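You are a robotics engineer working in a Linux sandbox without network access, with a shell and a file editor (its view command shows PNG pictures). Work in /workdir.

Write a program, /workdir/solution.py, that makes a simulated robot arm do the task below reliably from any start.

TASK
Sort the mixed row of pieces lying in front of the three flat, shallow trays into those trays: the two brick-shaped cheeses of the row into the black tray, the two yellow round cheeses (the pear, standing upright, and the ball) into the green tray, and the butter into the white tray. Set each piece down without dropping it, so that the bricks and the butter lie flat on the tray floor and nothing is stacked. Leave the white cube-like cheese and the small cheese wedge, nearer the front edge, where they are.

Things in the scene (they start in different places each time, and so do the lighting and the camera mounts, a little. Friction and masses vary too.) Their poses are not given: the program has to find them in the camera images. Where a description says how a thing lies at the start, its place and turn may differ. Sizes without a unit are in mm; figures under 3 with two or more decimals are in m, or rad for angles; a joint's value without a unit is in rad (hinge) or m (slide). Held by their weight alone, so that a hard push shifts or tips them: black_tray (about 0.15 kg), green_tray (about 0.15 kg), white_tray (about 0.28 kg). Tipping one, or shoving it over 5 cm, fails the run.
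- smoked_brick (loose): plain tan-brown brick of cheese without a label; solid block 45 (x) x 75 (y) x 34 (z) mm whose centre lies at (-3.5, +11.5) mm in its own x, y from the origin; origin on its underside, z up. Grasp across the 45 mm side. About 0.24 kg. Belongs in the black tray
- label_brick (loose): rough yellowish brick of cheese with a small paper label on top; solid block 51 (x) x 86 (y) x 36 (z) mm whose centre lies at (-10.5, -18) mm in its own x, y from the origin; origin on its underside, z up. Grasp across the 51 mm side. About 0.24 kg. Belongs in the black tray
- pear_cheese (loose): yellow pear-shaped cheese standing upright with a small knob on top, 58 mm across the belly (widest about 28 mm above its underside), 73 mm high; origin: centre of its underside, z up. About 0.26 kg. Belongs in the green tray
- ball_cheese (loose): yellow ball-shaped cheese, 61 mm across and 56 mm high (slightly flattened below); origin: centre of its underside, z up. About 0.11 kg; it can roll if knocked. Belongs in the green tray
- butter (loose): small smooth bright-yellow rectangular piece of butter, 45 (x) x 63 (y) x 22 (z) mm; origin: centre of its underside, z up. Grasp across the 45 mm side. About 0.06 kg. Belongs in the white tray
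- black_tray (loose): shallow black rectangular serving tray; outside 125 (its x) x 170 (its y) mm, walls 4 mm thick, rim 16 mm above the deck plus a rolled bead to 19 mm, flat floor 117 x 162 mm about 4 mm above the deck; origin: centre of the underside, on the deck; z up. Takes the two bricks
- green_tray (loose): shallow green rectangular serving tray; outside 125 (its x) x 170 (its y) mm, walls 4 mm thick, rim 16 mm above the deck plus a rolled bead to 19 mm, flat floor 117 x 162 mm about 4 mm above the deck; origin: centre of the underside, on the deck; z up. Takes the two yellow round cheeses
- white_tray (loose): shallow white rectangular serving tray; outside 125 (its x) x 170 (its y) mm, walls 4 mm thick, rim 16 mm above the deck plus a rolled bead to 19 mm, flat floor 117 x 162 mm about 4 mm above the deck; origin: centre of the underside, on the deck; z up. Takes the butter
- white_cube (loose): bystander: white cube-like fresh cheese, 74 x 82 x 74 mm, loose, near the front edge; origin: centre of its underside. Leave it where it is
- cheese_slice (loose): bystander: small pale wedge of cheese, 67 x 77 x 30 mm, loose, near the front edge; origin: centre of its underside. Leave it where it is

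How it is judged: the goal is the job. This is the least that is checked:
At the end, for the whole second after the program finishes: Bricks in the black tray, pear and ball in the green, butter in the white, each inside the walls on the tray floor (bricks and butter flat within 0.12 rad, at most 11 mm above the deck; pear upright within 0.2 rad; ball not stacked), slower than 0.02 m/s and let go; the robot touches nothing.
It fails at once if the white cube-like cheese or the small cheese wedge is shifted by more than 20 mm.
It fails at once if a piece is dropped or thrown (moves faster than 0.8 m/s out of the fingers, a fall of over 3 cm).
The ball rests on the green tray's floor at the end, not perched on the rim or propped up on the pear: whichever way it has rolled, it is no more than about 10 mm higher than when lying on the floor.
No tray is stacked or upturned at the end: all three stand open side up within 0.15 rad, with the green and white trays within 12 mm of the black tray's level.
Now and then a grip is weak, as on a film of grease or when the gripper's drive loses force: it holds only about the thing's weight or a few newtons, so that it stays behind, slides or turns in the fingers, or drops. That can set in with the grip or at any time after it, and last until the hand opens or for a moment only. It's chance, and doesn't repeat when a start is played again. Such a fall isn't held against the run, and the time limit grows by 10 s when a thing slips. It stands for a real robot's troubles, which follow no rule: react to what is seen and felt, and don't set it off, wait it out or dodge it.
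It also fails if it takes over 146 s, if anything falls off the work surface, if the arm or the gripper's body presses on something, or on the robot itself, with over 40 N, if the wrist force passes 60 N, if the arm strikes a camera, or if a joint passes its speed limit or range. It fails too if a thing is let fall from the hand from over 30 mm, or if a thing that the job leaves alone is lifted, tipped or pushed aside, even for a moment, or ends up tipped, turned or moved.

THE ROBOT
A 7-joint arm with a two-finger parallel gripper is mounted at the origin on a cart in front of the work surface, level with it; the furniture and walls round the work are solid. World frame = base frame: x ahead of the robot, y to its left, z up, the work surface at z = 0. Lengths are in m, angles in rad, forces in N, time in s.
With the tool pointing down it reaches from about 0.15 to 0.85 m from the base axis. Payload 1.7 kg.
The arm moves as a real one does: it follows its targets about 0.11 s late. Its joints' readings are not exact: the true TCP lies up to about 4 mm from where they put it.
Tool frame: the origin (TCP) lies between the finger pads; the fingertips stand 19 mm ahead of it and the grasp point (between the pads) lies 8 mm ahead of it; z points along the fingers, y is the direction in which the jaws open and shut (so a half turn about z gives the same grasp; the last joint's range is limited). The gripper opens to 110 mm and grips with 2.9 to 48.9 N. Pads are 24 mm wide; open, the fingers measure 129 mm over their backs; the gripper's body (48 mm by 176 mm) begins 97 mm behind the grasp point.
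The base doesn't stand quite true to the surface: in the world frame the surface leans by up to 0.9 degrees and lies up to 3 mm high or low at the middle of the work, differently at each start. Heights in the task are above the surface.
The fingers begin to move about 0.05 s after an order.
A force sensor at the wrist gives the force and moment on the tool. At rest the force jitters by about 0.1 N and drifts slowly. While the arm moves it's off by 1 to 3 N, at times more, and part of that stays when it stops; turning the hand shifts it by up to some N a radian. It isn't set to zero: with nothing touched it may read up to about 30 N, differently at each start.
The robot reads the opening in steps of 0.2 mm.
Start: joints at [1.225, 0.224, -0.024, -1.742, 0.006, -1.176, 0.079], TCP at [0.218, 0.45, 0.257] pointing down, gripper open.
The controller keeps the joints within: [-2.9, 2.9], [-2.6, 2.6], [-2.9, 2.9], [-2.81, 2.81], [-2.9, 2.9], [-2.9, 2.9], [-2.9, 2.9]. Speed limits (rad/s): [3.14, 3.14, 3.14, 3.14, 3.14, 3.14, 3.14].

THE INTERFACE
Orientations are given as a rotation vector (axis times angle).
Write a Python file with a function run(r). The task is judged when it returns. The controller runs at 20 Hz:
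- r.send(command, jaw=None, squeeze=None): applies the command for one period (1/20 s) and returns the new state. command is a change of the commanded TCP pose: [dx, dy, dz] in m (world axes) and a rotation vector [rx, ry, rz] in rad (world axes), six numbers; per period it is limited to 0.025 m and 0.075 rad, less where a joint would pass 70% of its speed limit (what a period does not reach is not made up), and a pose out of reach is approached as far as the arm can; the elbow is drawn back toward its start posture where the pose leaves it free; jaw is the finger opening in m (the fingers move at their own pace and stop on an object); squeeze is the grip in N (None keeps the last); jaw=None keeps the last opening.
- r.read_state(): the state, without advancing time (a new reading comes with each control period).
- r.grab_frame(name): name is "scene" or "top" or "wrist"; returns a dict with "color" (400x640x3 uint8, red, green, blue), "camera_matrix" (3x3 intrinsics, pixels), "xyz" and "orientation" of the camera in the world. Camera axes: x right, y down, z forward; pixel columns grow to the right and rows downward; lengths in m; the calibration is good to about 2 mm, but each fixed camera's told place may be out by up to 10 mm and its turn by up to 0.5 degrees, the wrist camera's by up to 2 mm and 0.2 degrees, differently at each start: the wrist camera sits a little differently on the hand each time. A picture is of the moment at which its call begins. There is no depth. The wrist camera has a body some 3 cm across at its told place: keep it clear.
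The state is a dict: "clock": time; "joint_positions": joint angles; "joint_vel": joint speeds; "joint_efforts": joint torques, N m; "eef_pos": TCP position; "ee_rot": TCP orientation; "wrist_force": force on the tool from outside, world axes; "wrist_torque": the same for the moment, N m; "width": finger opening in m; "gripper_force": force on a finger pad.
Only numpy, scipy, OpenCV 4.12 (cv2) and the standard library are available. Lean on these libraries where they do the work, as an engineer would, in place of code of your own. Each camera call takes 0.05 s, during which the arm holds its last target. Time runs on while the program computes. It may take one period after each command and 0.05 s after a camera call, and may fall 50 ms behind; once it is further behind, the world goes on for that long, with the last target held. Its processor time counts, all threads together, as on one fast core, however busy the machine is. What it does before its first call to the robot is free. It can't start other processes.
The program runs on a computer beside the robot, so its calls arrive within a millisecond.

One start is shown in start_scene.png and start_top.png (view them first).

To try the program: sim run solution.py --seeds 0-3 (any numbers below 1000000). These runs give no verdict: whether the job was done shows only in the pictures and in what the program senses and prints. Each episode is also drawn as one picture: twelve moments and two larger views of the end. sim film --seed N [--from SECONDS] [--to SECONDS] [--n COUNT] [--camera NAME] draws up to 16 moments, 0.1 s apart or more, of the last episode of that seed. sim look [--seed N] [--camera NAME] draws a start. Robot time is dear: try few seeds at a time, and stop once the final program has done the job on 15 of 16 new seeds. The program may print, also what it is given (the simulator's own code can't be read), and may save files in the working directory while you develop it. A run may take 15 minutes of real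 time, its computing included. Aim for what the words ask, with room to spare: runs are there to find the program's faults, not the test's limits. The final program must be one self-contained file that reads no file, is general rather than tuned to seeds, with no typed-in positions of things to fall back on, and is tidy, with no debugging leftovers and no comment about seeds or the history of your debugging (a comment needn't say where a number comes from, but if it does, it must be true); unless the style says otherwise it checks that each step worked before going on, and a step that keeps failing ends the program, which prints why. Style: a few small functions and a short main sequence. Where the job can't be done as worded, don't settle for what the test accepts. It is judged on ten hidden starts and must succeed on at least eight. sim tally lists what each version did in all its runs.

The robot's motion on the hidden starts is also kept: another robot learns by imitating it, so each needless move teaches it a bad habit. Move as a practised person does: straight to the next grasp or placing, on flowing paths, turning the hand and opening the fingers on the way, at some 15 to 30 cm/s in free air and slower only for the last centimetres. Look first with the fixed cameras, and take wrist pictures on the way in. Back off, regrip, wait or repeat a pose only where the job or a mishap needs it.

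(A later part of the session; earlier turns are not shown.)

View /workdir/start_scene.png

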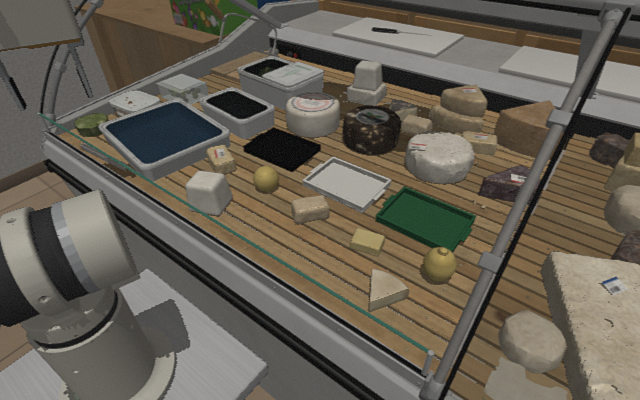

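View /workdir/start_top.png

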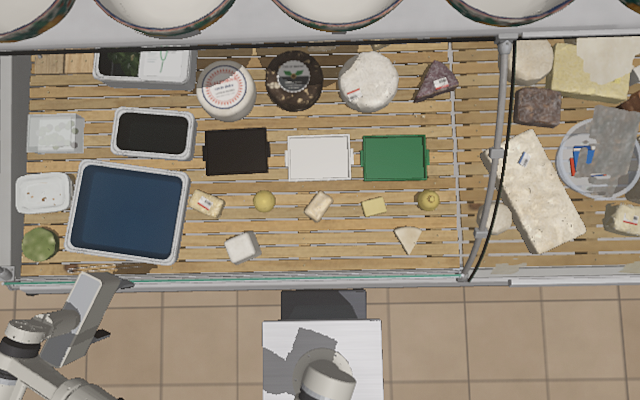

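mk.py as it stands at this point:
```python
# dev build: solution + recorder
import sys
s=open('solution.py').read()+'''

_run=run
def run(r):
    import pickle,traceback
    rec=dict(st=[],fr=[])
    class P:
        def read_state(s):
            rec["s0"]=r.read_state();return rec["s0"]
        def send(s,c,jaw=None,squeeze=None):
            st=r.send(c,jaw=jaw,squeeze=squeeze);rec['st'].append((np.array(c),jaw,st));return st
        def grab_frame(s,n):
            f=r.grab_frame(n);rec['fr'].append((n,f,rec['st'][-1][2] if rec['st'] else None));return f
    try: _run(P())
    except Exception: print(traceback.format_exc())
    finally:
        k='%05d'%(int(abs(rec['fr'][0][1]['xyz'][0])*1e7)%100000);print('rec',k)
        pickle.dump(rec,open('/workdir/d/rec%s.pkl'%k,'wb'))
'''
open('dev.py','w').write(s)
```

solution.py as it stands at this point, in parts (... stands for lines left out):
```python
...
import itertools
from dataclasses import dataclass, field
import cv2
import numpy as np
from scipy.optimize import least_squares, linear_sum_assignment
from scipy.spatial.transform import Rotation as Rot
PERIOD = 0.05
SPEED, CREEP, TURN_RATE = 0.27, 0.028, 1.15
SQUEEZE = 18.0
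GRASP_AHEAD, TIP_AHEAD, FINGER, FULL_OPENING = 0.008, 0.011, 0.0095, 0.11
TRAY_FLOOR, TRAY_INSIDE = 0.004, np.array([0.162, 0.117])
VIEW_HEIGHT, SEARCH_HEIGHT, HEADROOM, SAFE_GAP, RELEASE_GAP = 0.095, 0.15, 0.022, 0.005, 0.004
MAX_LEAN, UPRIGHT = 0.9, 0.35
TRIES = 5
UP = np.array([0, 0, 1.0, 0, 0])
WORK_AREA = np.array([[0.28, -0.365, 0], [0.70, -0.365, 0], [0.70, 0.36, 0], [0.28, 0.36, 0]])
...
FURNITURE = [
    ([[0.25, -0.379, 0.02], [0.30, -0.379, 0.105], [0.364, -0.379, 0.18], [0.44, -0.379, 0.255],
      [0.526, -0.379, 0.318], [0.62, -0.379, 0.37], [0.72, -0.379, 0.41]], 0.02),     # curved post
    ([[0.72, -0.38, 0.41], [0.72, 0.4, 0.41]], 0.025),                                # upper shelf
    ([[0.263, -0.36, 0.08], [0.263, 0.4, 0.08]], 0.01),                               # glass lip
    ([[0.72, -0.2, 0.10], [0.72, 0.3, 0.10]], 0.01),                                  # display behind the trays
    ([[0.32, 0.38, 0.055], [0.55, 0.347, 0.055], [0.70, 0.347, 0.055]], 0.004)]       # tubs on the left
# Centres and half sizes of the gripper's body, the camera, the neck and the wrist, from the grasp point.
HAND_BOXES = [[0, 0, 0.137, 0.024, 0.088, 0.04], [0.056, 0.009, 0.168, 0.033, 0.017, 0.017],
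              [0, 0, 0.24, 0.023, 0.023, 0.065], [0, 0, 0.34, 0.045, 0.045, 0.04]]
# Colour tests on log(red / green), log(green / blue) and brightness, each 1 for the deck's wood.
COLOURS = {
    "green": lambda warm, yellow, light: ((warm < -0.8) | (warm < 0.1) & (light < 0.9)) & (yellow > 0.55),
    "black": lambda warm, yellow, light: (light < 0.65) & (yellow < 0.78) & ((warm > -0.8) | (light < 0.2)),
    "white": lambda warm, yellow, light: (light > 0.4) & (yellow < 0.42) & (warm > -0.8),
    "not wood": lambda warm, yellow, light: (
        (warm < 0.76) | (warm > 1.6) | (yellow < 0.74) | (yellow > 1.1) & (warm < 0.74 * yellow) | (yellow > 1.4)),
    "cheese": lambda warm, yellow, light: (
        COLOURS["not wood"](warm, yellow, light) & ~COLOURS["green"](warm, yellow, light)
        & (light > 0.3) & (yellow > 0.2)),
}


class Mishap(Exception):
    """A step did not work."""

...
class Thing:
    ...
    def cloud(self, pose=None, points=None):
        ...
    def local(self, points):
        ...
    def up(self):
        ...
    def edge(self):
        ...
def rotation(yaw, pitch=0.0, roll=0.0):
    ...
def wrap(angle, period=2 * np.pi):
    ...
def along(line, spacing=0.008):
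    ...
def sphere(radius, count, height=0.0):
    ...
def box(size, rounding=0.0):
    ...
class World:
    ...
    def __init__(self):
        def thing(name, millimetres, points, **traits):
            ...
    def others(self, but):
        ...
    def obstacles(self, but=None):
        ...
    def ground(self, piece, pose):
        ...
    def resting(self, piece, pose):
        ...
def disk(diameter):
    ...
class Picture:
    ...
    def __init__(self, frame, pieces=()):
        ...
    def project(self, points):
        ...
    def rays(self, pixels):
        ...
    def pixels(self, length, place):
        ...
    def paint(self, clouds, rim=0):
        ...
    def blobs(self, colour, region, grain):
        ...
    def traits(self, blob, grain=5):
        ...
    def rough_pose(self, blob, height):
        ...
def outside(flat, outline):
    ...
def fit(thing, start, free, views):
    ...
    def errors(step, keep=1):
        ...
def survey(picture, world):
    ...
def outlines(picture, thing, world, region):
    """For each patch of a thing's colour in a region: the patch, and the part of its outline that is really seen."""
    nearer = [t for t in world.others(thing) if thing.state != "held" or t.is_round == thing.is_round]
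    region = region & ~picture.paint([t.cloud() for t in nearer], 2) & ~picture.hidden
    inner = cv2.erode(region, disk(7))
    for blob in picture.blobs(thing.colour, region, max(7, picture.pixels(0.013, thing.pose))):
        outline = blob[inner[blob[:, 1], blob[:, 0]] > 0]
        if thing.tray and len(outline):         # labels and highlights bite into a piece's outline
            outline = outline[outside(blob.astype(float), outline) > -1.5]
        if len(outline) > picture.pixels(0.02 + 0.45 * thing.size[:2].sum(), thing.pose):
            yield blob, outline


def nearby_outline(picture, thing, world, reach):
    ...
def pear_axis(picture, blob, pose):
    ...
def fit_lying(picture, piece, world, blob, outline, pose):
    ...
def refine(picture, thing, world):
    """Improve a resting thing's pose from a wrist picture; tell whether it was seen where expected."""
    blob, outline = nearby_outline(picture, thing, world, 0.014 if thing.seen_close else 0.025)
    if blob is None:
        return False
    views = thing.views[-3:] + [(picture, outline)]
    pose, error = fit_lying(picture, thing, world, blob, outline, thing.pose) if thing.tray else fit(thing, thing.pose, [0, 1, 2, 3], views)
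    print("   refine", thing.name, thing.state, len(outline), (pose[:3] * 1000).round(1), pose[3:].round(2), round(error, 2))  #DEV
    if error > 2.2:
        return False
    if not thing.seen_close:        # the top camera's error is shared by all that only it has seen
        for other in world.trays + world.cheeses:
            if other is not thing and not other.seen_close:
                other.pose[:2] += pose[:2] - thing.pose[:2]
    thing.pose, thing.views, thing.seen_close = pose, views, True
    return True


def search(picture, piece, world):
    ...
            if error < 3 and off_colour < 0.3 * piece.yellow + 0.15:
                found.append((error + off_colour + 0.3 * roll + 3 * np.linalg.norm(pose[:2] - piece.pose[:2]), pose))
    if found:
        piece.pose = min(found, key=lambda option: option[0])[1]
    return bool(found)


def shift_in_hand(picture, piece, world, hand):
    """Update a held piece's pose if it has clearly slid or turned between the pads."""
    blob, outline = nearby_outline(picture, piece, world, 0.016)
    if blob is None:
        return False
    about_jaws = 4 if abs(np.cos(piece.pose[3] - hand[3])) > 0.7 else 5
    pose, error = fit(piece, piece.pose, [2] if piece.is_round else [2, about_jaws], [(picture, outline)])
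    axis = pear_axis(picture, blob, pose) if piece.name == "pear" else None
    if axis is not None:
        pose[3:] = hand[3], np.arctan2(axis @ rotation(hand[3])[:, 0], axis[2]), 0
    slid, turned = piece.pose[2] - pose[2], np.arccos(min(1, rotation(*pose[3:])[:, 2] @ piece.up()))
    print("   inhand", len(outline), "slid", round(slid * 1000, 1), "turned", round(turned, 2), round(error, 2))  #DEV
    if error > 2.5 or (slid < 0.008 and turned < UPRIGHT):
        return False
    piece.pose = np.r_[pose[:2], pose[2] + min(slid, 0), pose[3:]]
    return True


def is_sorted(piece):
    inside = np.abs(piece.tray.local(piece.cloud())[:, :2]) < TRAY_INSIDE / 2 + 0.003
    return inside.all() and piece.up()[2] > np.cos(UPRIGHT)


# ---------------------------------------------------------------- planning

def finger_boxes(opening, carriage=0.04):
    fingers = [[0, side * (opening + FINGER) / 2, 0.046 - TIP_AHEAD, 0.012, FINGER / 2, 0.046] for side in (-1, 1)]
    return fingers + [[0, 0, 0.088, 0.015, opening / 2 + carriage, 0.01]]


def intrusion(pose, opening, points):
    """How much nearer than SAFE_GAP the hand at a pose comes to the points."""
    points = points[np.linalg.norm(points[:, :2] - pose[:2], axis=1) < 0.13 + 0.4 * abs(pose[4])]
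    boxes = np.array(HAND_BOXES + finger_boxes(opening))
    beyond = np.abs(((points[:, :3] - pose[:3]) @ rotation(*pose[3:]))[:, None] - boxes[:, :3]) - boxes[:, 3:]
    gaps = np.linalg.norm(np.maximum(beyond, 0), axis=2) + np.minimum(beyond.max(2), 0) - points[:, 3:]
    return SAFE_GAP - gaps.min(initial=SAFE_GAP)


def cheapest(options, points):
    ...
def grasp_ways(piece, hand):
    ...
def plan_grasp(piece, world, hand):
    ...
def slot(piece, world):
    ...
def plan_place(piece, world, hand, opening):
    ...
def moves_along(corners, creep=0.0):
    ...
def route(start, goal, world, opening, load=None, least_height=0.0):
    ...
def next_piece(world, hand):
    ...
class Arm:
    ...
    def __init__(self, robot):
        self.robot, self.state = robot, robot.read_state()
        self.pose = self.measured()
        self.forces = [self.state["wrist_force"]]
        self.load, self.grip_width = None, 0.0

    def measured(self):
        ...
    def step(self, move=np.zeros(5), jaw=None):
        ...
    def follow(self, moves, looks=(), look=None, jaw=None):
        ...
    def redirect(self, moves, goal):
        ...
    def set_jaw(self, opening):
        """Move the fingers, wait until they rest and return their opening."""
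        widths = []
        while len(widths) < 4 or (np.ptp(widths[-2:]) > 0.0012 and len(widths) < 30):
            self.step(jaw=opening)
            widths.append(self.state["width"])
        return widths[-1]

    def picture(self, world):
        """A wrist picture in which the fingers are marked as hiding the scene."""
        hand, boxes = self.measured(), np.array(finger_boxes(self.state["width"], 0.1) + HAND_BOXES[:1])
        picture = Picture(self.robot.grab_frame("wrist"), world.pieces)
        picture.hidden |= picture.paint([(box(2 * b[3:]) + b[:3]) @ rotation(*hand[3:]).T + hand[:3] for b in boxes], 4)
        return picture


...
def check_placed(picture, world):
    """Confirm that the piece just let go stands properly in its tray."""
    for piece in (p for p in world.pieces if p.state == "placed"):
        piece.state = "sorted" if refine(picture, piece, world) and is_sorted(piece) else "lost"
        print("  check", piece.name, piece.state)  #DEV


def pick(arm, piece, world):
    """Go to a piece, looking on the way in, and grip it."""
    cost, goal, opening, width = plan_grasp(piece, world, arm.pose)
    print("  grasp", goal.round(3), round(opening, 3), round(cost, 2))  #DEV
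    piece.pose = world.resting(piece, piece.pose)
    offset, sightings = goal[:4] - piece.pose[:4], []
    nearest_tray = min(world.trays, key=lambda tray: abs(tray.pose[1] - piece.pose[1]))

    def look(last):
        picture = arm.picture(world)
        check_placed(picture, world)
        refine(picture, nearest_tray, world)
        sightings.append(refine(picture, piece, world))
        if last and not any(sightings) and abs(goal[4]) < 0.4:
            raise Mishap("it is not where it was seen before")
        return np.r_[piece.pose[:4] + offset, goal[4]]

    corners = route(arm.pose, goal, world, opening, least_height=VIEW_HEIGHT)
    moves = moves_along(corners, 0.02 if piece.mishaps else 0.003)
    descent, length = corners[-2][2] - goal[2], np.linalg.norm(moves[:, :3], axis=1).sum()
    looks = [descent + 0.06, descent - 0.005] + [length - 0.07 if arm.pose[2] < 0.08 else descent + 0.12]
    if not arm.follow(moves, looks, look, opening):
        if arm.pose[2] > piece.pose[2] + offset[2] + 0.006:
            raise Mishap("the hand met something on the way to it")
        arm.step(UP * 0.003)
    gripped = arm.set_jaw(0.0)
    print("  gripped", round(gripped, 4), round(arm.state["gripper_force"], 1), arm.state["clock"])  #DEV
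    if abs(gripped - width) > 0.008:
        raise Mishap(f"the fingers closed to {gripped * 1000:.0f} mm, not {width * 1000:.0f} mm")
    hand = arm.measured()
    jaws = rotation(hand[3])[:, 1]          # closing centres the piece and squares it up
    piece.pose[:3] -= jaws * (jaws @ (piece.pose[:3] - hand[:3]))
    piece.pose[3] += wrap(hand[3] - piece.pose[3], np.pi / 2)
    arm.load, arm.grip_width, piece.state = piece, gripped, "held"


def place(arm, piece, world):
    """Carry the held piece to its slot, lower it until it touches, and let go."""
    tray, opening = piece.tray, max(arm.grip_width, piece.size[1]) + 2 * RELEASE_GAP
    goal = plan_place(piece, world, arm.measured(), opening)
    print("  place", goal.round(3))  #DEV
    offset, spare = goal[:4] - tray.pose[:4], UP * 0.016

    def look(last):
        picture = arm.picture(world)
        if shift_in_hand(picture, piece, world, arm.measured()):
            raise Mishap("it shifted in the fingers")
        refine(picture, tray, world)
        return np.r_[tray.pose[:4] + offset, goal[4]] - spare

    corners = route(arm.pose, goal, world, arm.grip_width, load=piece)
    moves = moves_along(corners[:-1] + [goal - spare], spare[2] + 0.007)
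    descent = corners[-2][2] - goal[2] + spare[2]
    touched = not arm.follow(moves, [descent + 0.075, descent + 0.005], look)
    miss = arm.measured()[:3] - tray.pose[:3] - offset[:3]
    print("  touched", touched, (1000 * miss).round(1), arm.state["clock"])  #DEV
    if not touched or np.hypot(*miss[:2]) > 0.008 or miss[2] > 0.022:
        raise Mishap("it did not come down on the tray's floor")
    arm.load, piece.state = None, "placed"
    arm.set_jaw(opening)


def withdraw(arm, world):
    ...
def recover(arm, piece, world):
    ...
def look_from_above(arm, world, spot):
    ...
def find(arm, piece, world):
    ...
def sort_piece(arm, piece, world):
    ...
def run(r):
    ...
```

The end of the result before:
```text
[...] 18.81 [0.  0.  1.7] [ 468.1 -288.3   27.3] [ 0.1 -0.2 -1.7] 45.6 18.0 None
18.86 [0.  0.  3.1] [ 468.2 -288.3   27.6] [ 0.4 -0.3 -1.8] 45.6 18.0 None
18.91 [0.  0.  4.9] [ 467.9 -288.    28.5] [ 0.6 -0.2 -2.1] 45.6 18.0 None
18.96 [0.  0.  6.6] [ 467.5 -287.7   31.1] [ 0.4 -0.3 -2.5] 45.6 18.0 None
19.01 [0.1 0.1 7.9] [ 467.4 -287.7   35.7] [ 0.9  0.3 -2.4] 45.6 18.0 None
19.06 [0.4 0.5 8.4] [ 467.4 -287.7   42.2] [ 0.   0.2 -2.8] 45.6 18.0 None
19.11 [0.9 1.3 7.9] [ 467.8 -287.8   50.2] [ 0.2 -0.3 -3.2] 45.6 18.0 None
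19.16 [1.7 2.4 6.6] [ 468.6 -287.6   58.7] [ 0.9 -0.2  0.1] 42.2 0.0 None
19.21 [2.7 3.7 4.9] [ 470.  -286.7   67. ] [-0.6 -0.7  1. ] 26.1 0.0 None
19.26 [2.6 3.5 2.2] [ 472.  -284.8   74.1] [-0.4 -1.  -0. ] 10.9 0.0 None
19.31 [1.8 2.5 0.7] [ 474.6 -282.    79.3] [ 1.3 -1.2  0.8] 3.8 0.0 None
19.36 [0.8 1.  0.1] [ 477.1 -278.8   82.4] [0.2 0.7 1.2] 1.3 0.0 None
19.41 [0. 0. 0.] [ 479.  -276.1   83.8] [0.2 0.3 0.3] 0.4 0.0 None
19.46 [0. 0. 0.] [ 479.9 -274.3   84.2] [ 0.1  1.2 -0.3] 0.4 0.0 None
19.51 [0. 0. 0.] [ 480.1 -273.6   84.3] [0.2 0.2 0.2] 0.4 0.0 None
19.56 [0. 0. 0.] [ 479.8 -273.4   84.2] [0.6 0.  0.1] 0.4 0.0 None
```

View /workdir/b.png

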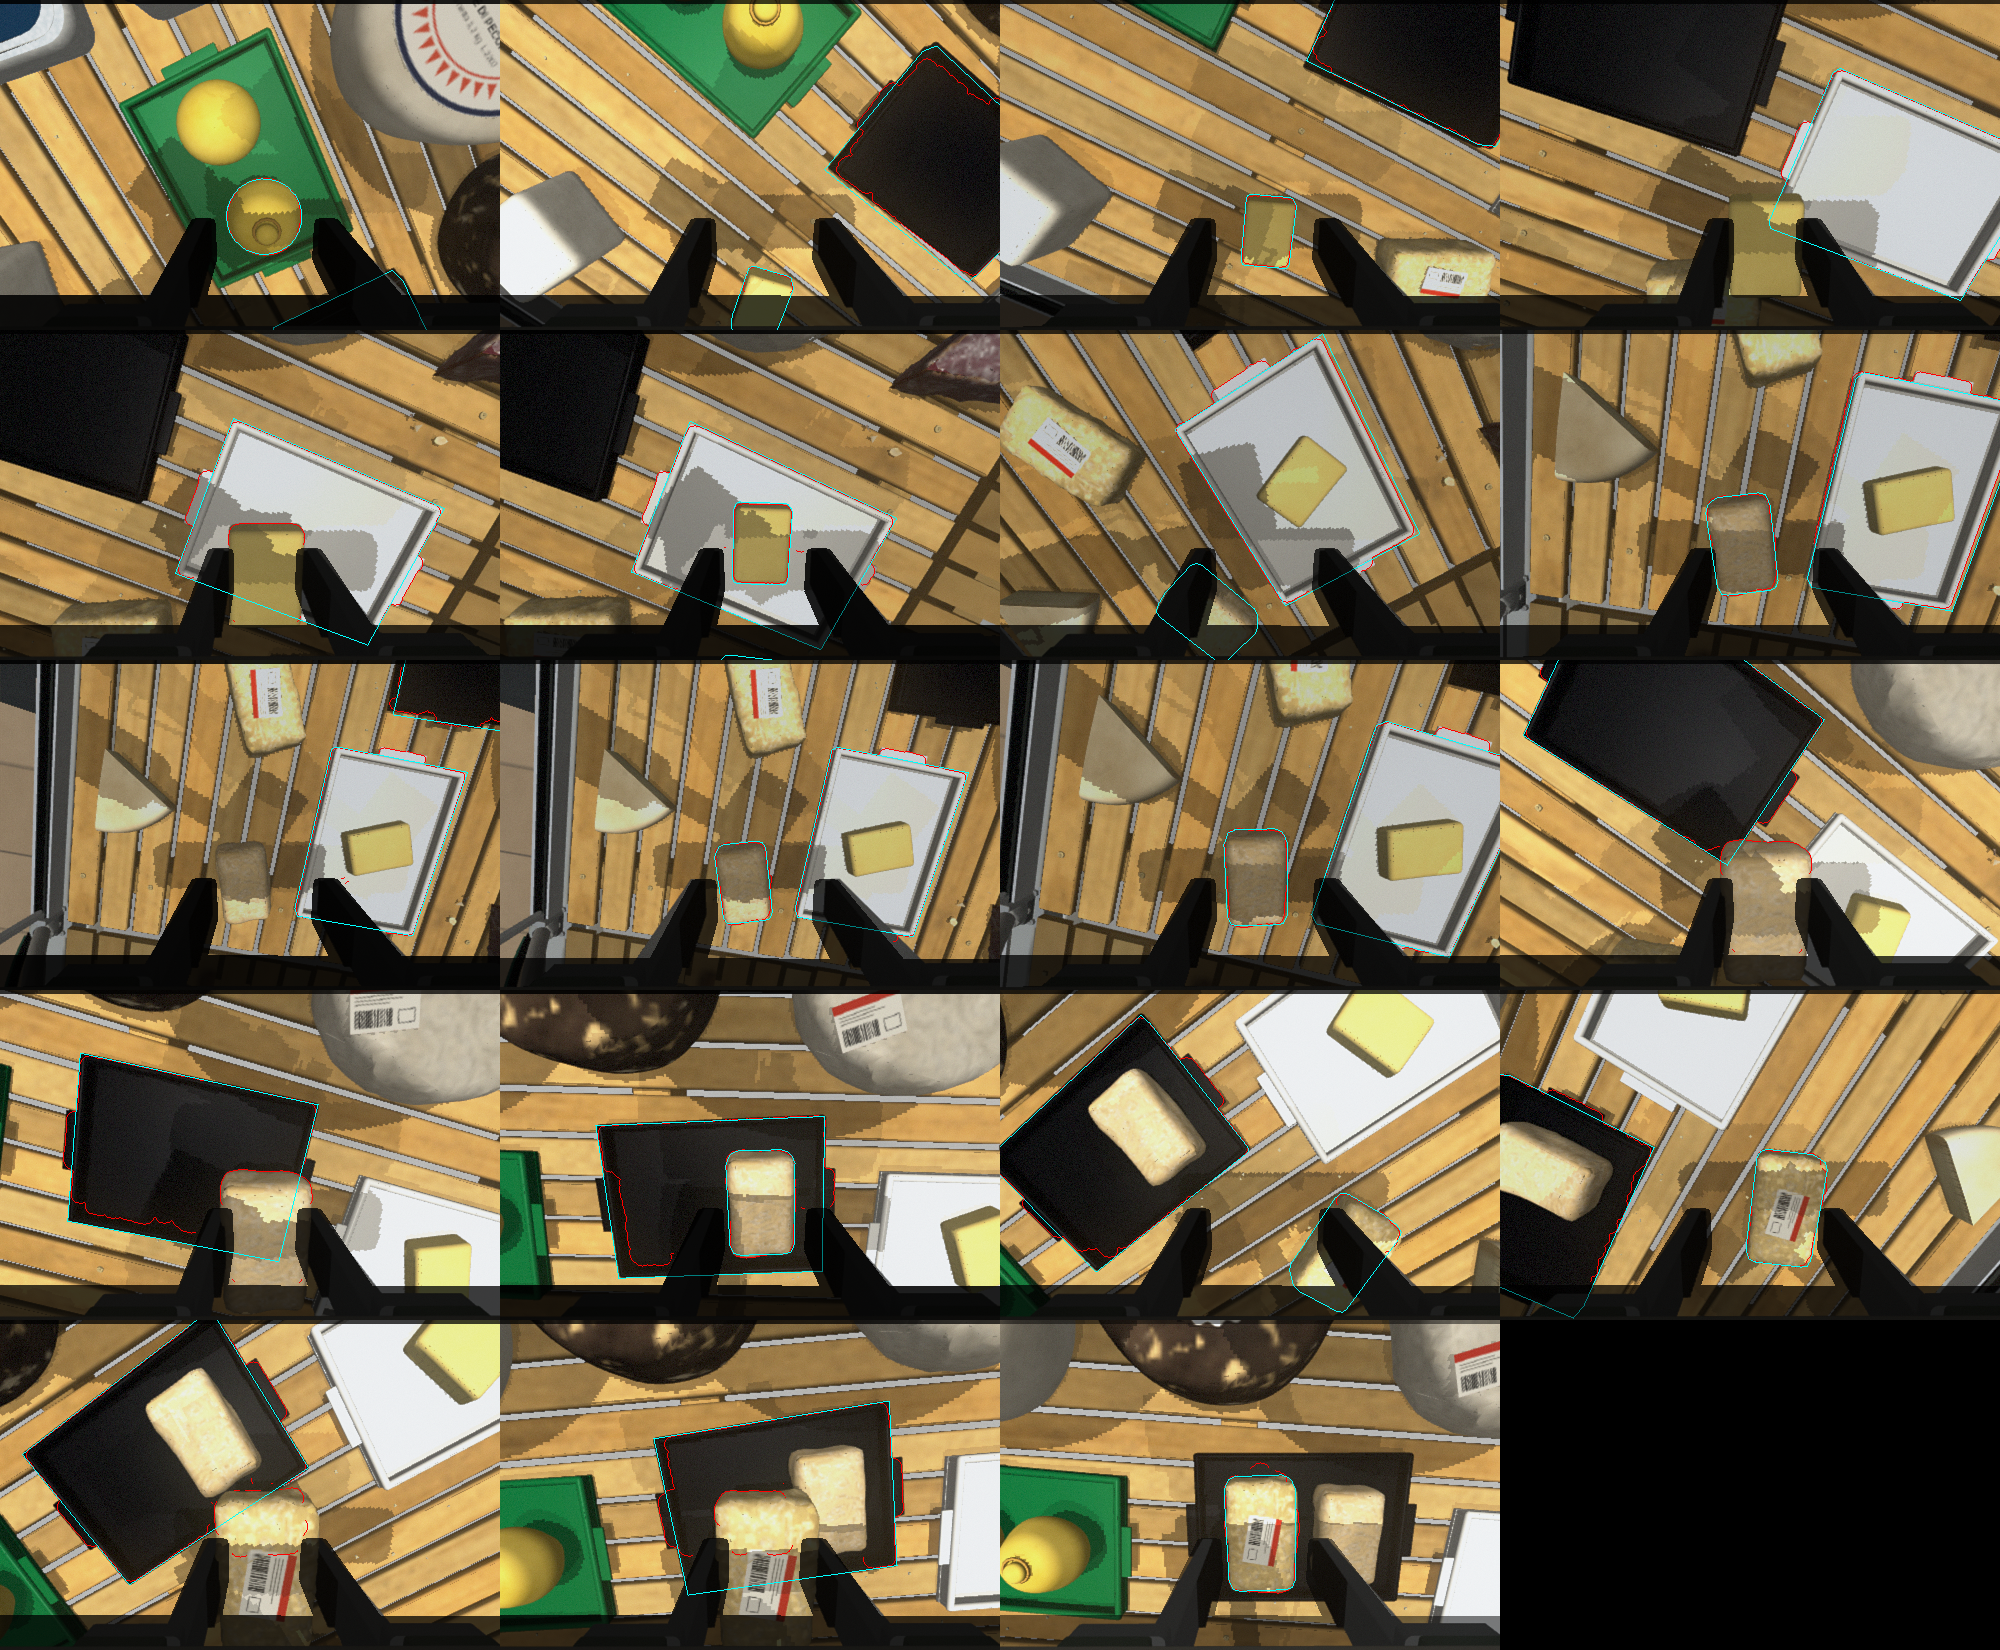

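```bash
cd /workdir; python3 - <<'E'
s=open('solution.py').read()
def rep(a,b):
    global s
    assert a in s,a
    s=s.replace(a,b)
rep('''(light < 0.65) & (yellow < 0.78) & ((warm > -0.8) | (light < 0.2)),''','''(
        (light < 0.15) | (warm > -0.8) & ((light < 0.28) | (light < 0.65) & (yellow < 0.78))),''')
rep("(light > 0.3) & (yellow > 0.2)","(light > 0.34) & (yellow > 0.2)")
rep('''def finger_boxes(opening, carriage=0.04):
    fingers = [[0, side * (opening + FINGER) / 2, 0.046 - TIP_AHEAD, 0.012, FINGER / 2, 0.046] for side in (-1, 1)]
    return fingers + [[0, 0, 0.088, 0.015, opening / 2 + carriage, 0.01]]
''','''def hand_boxes(opening):
    """Centres and half sizes, from the grasp point, of the fingers, their carriages, the body, camera, neck and wrist."""
    fingers = [[0, side * (opening + FINGER) / 2, 0.046 - TIP_AHEAD, 0.012, FINGER / 2, 0.046] for side in (-1, 1)]
    carriages = [[0, side * (opening / 2 + 0.022), 0.088, 0.015, 0.022, 0.01] for side in (-1, 1)]
    return np.array(fingers + carriages + [[0, 0, 0.137, 0.024, 0.088, 0.04], [0.056, 0.009, 0.168, 0.033, 0.017, 0.017],
                                           [0, 0, 0.24, 0.023, 0.023, 0.065], [0, 0, 0.34, 0.045, 0.045, 0.04]])
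''')
a=s.index("# Centres and half sizes of the gripper");b=s.index("# Colour tests");s=s[:a]+s[b:]
rep("boxes = np.array(HAND_BOXES + finger_boxes(opening))","boxes = hand_boxes(opening)")
rep('np.array(finger_boxes(self.state["width"], 0.1) + HAND_BOXES[:1])','hand_boxes(self.state["width"])[:5]')
rep("if error > 2.2:","if error > 2.6:")
rep("if len(outline) > picture.pixels(0.02 + 0.45 * thing.size[:2].sum(), thing.pose):",'if len(outline) > picture.pixels(0.03 if thing.state == "held" else 0.02 + 0.45 * thing.size[:2].sum(), thing.pose):')
rep('''    nearer = [t for t in world.others(thing) if thing.state != "held" or t.is_round == thing.is_round]
    region = region & ~picture.paint([t.cloud() for t in nearer], 2) & ~picture.hidden''','''    region = region & ~picture.paint([t.cloud() for t in world.others(thing)], 3) & ~picture.hidden''')
a=s.index("def shift_in_hand");b=s.index("def is_sorted")
s=s[:a]+'''def shift_in_hand(picture, piece, world, yaw):
    """How far a held piece seems to have slid down and turned about the jaws from its pose, or None if unclear."""
    blob, outline = nearby_outline(picture, piece, world, 0.012)
    if blob is None:
        return None
    pose, error = fit(piece, piece.pose, [2], [(picture, outline)])
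    axis = pear_axis(picture, blob, pose) if piece.name == "pear" else None
    before, after = np.array([piece.up(), piece.up() if axis is None else axis]) @ rotation(yaw)
    print("   inhand", len(outline), "slid", round((piece.pose[2] - pose[2]) * 1000, 1), "turned", round(np.arctan2(*after[::2]) - np.arctan2(*before[::2]), 2), round(error, 2))  #DEV
    return np.array([piece.pose[2] - pose[2], wrap(np.arctan2(*after[::2]) - np.arctan2(*before[::2]))]) if error < 2.5 else None


'''+s[b:]
rep('''    arm.load, arm.grip_width, piece.state = piece, gripped, "held"
''','''    arm.load, arm.grip_width, piece.state = piece, gripped, "held"
    seen = shift_in_hand(arm.picture(world), piece, world, hand[3])
    arm.slide_bias = 0.0 if seen is None else seen[0]
''')
rep("self.load, self.grip_width = None, 0.0","self.load, self.grip_width, self.slide_bias = None, 0.0, 0.0")
rep('''        if shift_in_hand(picture, piece, world, arm.measured()):
            raise Mishap("it shifted in the fingers")
''','''        check_grip(arm, picture, world)
''')
rep('''def pick(arm''','''def check_grip(arm, picture, world):
    """If the held piece has clearly slid or turned between the pads, take that into its pose and break off."""
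    piece, yaw = arm.load, arm.measured()[3]
    seen = shift_in_hand(picture, piece, world, yaw)
    if seen is not None and (seen[0] - arm.slide_bias > 0.009 or abs(seen[1]) > UPRIGHT):
        turn = Rot.from_rotvec(rotation(yaw)[:, 1] * seen[1]) * Rot.from_euler("ZYX", piece.pose[3:])
        piece.pose = np.r_[piece.pose[:2], piece.pose[2] - np.clip(seen[0] - arm.slide_bias, 0, 0.02), turn.as_euler("ZYX")]
        raise Mishap("it shifted in the fingers")


def pick(arm''')
rep("spare[2] + 0.007)","spare[2] + 0.009)")
rep("while len(widths) < 4 or (np.ptp(widths[-2:]) > 0.0012 and len(widths) < 30):","while len(widths) < 4 or (np.ptp(widths[-2:]) > 0.0015 and len(widths) < 30):")
open('solution.py','w').write(s)
E
cat > hook.py <<'E'

# dev only: lay a piece over / put it somewhere awkward the first time it is carried
_place=place;_done=set()
def place(arm,piece,world):
    if piece.name in HOOK and piece.name not in _done:
        _done.add(piece.name);lean,where,dyaw=HOOK[piece.name]
        g=arm.pose.copy();g[4]=lean;g[3]+=dyaw
        if where=='rim':
            t=min(world.trays,key=lambda t:abs(t.pose[1]-g[1]));g[:2]=t.pose[:2]+[-0.068,0]
        if where=='tray': g[:2]=piece.tray.pose[:2]
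        hi=UP*0.05
        arm.follow(moves_along([arm.pose,arm.pose+hi,g+hi,g-UP*0.005],0.04))
        arm.load=None;arm.set_jaw(arm.grip_width+0.025)
        arm.follow(moves_along([arm.pose,arm.pose+UP*0.08]))
        arm.load=piece;arm.grip_width=1;arm.set_jaw(0.11);arm.load=None;piece.pose[:2]=g[:2]
        raise Mishap('HOOK')
    _place(arm,piece,world)
E
mkhook(){ python3 mk.py; (cat dev.py; echo "HOOK=$1"; cat hook.py) > devh.py; }; declare -f mkhook > fn.sh
mkhook "{'pear':(1.1,'',0),'label brick':(0,'rim',0.3)}"; sim run devh.py --seeds 7 | grep -v "refine.*tray"
```

```text
seed 7: ran (52.9 s)
  peaks (forces smoothed over 0.04 s; joint_speed as a share of its limit): {'wrist_N': 19.78, 'joint_speed': 0.56}
  printed:
    ball lying [0.46  0.285 0.029 0.749 0.    0.   ] 0.0
      grasp [0.46  0.285 0.026 1.12  0.   ] 0.083 0.12
       route [0.113]
       refine ball lying 147 [459.7 290.5  36.9] [0.75 0.   0.  ] 0.3
       refine ball lying 136 [461.5 288.2  32.6] [0.75 0.   0.  ] 0.44
       refine ball lying 195 [461.1 287.6  33.2] [0.75 0.   0.  ] 0.41
      gripped 0.0583 18.0 2.8
       inhand 137 slid -0.6 turned 0.0 0.48
      place [ 6.00e-01  5.30e-02  3.00e-02  1.12e+00 -1.00e-03]
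       route [0.086, 0.106, 0.142, 0.106, 0.126]
       inhand 141 slid 0.2 turned 0.0 0.64
       inhand 143 slid -0.7 turned 0.0 0.84
      touched True [ 0.5  0.6 -2.3] 5.45
    pear lying [0.451 0.061 0.029 1.808 0.    0.   ] 5.7
      grasp [0.451 0.061 0.026 1.113 0.   ] 0.08 0.12
       route [0.111]
       refine ball placed 219 [599.6  49.9  37.5] [ 1.11 -0.    0.  ] 0.96
      check ball sorted
       refine pear lying 125 [453.7  60.   33.4] [1.81 0.   0.  ] 0.58
       refine pear lying 97 [452.1  59.8  33.2] [1.81 0.   0.  ] 0.68
       refine pear lying 170 [453.6  59.7  33. ] [1.81 0.   0.  ] 0.61
      gripped 0.0566 18.0 8.2
         pear axis 0.33 [0.12 0.07 0.99]
       inhand 121 slid -1.8 turned 0.11 0.95
    pear: HOOK.
    pear lost [0.454 0.06  0.029 1.115 1.106 0.   ] 13.05
       route [0.17, 0.19, 0.19, 0.19, 0.21]
       search pear 177 [460.7  66.4  33. ] [1.87 0.   0.  ] 1.96 0.09
      grasp [0.461 0.066 0.03  1.113 0.   ] 0.08 0.12
       route [0.11]
       refine pear lying 178 [461.   66.8  32.3] [1.87 0.   0.  ] 2.13
       refine pear lying 199 [460.8  66.2  32.5] [1.87 0.   0.  ] 1.92
      gripped 0.0566 18.0 17.0
       inhand 144 slid -1.6 turned 0.0 2.79
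      place [ 0.605 -0.028  0.034  1.113 -0.   ]
       route [0.112, 0.135, 0.121, 0.135, 0.155]
       inhand 119 slid -2.6 turned 0.0 2.52
         pear axis 0.15 [0.35 0.68 0.64]
       inhand 139 slid -2.1 turned 0.87 2.18
    pear: it shifted in the fingers.
    pear held [ 0.597 -0.024  0.102  1.114  0.874  0.   ] 18.85
      place [ 0.605 -0.027  0.036  1.114 -0.874]
       route [0.111, 0.134, 0.131, 0.135, 0.155]
       inhand 132 slid -2.0 turned 0.0 2.13
      touched True [ 1.8 -0.4  5.2] 20.7
    smoked brick lying [ 0.43  -0.088  0.018  0.663  0.     0.   ] 20.9
      grasp [ 0.43  -0.088  0.02   0.663  0.   ] 0.067 0.26
       route [0.124, 0.144, 0.144, 0.144, 0.164]
         pear axis 0.34 [-0.07 -0.18  0.98]
       refine pear placed 114 [598.4 -37.5  36.4] [-1.95  0.    0.  ] 0.47
      check pear sorted
       refine smoked brick lying 235 [432.4 -86.5  21.7] [0.65 0.   0.  ] 0.99
      gripped 0.0456 17.9 23.8
       inhand 143 slid 0.7 turned 0.0 2.08
      place [ 0.617 -0.252  0.023 -0.049 -0.002]
       route [0.06]
       inhand 139 slid -0.1 turned 0.0 1.93
       inhand 141 slid -1.2 turned 0.0 1.92
      touched True [ 1.6 -0.2  3.1] 25.95
    butter lying [ 0.466 -0.282  0.012  1.112  0.     0.   ] 26.15
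      grasp [ 0.466 -0.282  0.02   1.112  0.   ] 0.067 0.7
       route [0.095]
       refine smoked brick placed 281 [ 618.1 -252.1   22.8] [-0.05 -0.    0.  ] 0.89
      check smoked brick sorted
       refine butter lying 228 [ 462.9 -285.    10.8] [1.09 0.   0.  ] 0.53
      gripped 0.0449 18.0 29.05
       inhand 179 slid 1.7 turned 0.0 1.03
      place [ 6.140e-01  2.270e-01  2.800e-02  1.087e+00 -1.000e-03]
       route [0.119, 0.143, 0.126, 0.128, 0.147]
       inhand 155 slid 1.3 turned 0.0 1.21
       inhand 183 slid 1.6 turned 0.0 0.57
      touched True [ 1.7 -0.6 -1.7] 32.95
    label brick lying [0.484 0.157 0.02  1.334 0.    0.   ] 33.15
      grasp [0.484 0.157 0.02  1.334 0.   ] 0.073 0.29
       route [0.095]
       refine butter placed 258 [615.  226.   23.5] [ 1.1 -0.  -0. ] 0.4
      check butter sorted
       refine label brick lying 258 [487.3 159.7  25.7] [1.3 0.  0. ] 0.88
      gripped 0.0512 17.9 35.55
       inhand 179 slid 6.3 turned 0.0 2.39
    label brick: HOOK.
    label brick lost [5.440e-01 2.270e-01 4.400e-02 1.604e+00 1.000e-03 0.000e+00] 39.15
       route [0.17, 0.19, 0.19, 0.19, 0.21]
       search label brick 267 [538.1 226.4  35.7] [1.54 0.   0.  ] 1.97 0.15
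       search label brick 267 [540.2 227.6  42.2] [1.44 0.   1.57] 2.94 0.15
      grasp [0.538 0.226 0.036 1.543 0.   ] 0.063 1.04
       route [0.095]
       refine label brick lying 267 [538.1 226.1  35.1] [1.55 0.   0.  ] 1.97
       refine label brick lying 258 [538.1 226.1  35.2] [1.56 0.   0.  ] 1.73
      gripped 0.0516 14.5 42.1
       inhand 157 slid -3.4 turned 0.0 1.54
      place [ 0.62  -0.183  0.037 -0.038  0.   ]
       route [0.137, 0.157, 0.157, 0.157, 0.177]
    label brick: it slipped out of the fingers.
    label brick lost [ 5.390e-01  2.260e-01  7.300e-02  1.561e+00 -1.000e-03 -0.000e+00] 42.85
       route [0.17, 0.19, 0.19, 0.19, 0.21]
       search label brick 276 [539.8 225.7  35.2] [1.53 0.   0.  ] 2.13 0.14
       search label brick 276 [539.1 226.7  41.7] [1.57 0.   1.57] 3.67 0.14
      grasp [0.54  0.226 0.035 1.535 0.   ] 0.063 1.91
       route [0.095]
       refine label brick lying 277 [539.7 225.8  34.9] [1.53 0.   0.  ] 2.17
       refine label brick lying 317 [539.5 225.6  35. ] [1.54 0.   0.  ] 2.28
    label brick: the hand met something on the way to it.
    label brick lost [0.54  0.226 0.035 1.537 0.    0.   ] 45.85
       route [0.17, 0.19, 0.19, 0.19, 0.21]
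       search label brick 274 [541.8 225.2  35. ] [1.54 0.   0.  ] 2.11 0.14
       search label brick 274 [541.1 226.4  41.5] [1.55 0.   1.57] 3.62 0.14
      grasp [0.542 0.225 0.035 1.538 0.   ] 0.063 3.27
       route [0.095]
       refine label brick lying 280 [541.6 225.2  35.7] [1.55 0.   0.  ] 1.97
       refine label brick lying 316 [540.9 225.4  35.8] [1.53 0.   0.  ] 2.25
    label brick: the hand met something on the way to it.
    label brick lost [0.541 0.225 0.036 1.531 0.    0.   ] 48.8
       route [0.17, 0.19, 0.19, 0.19, 0.21]
       search label brick 275 [542.8 225.1  35.7] [1.54 0.   0.  ] 2.07 0.15
       search label brick 275 [542.3 226.1  42.2] [1.51 0.   1.57] 3.62 0.15
      grasp [0.543 0.225 0.036 1.541 0.   ] 0.063 4.05
       route [0.095]
       refine label brick lying 281 [542.6 225.2  35.8] [1.53 0.   0.  ] 2.05
       refine label brick lying 315 [542.5 225.   36.1] [1.55 0.   0.  ] 2.14
    label brick: the hand met something on the way to it.
    Stopped: the label brick failed 5 times.
    rec 44608
seed 7 drawn, picture: /workdir/pics/film_14_7.png
1 run
```

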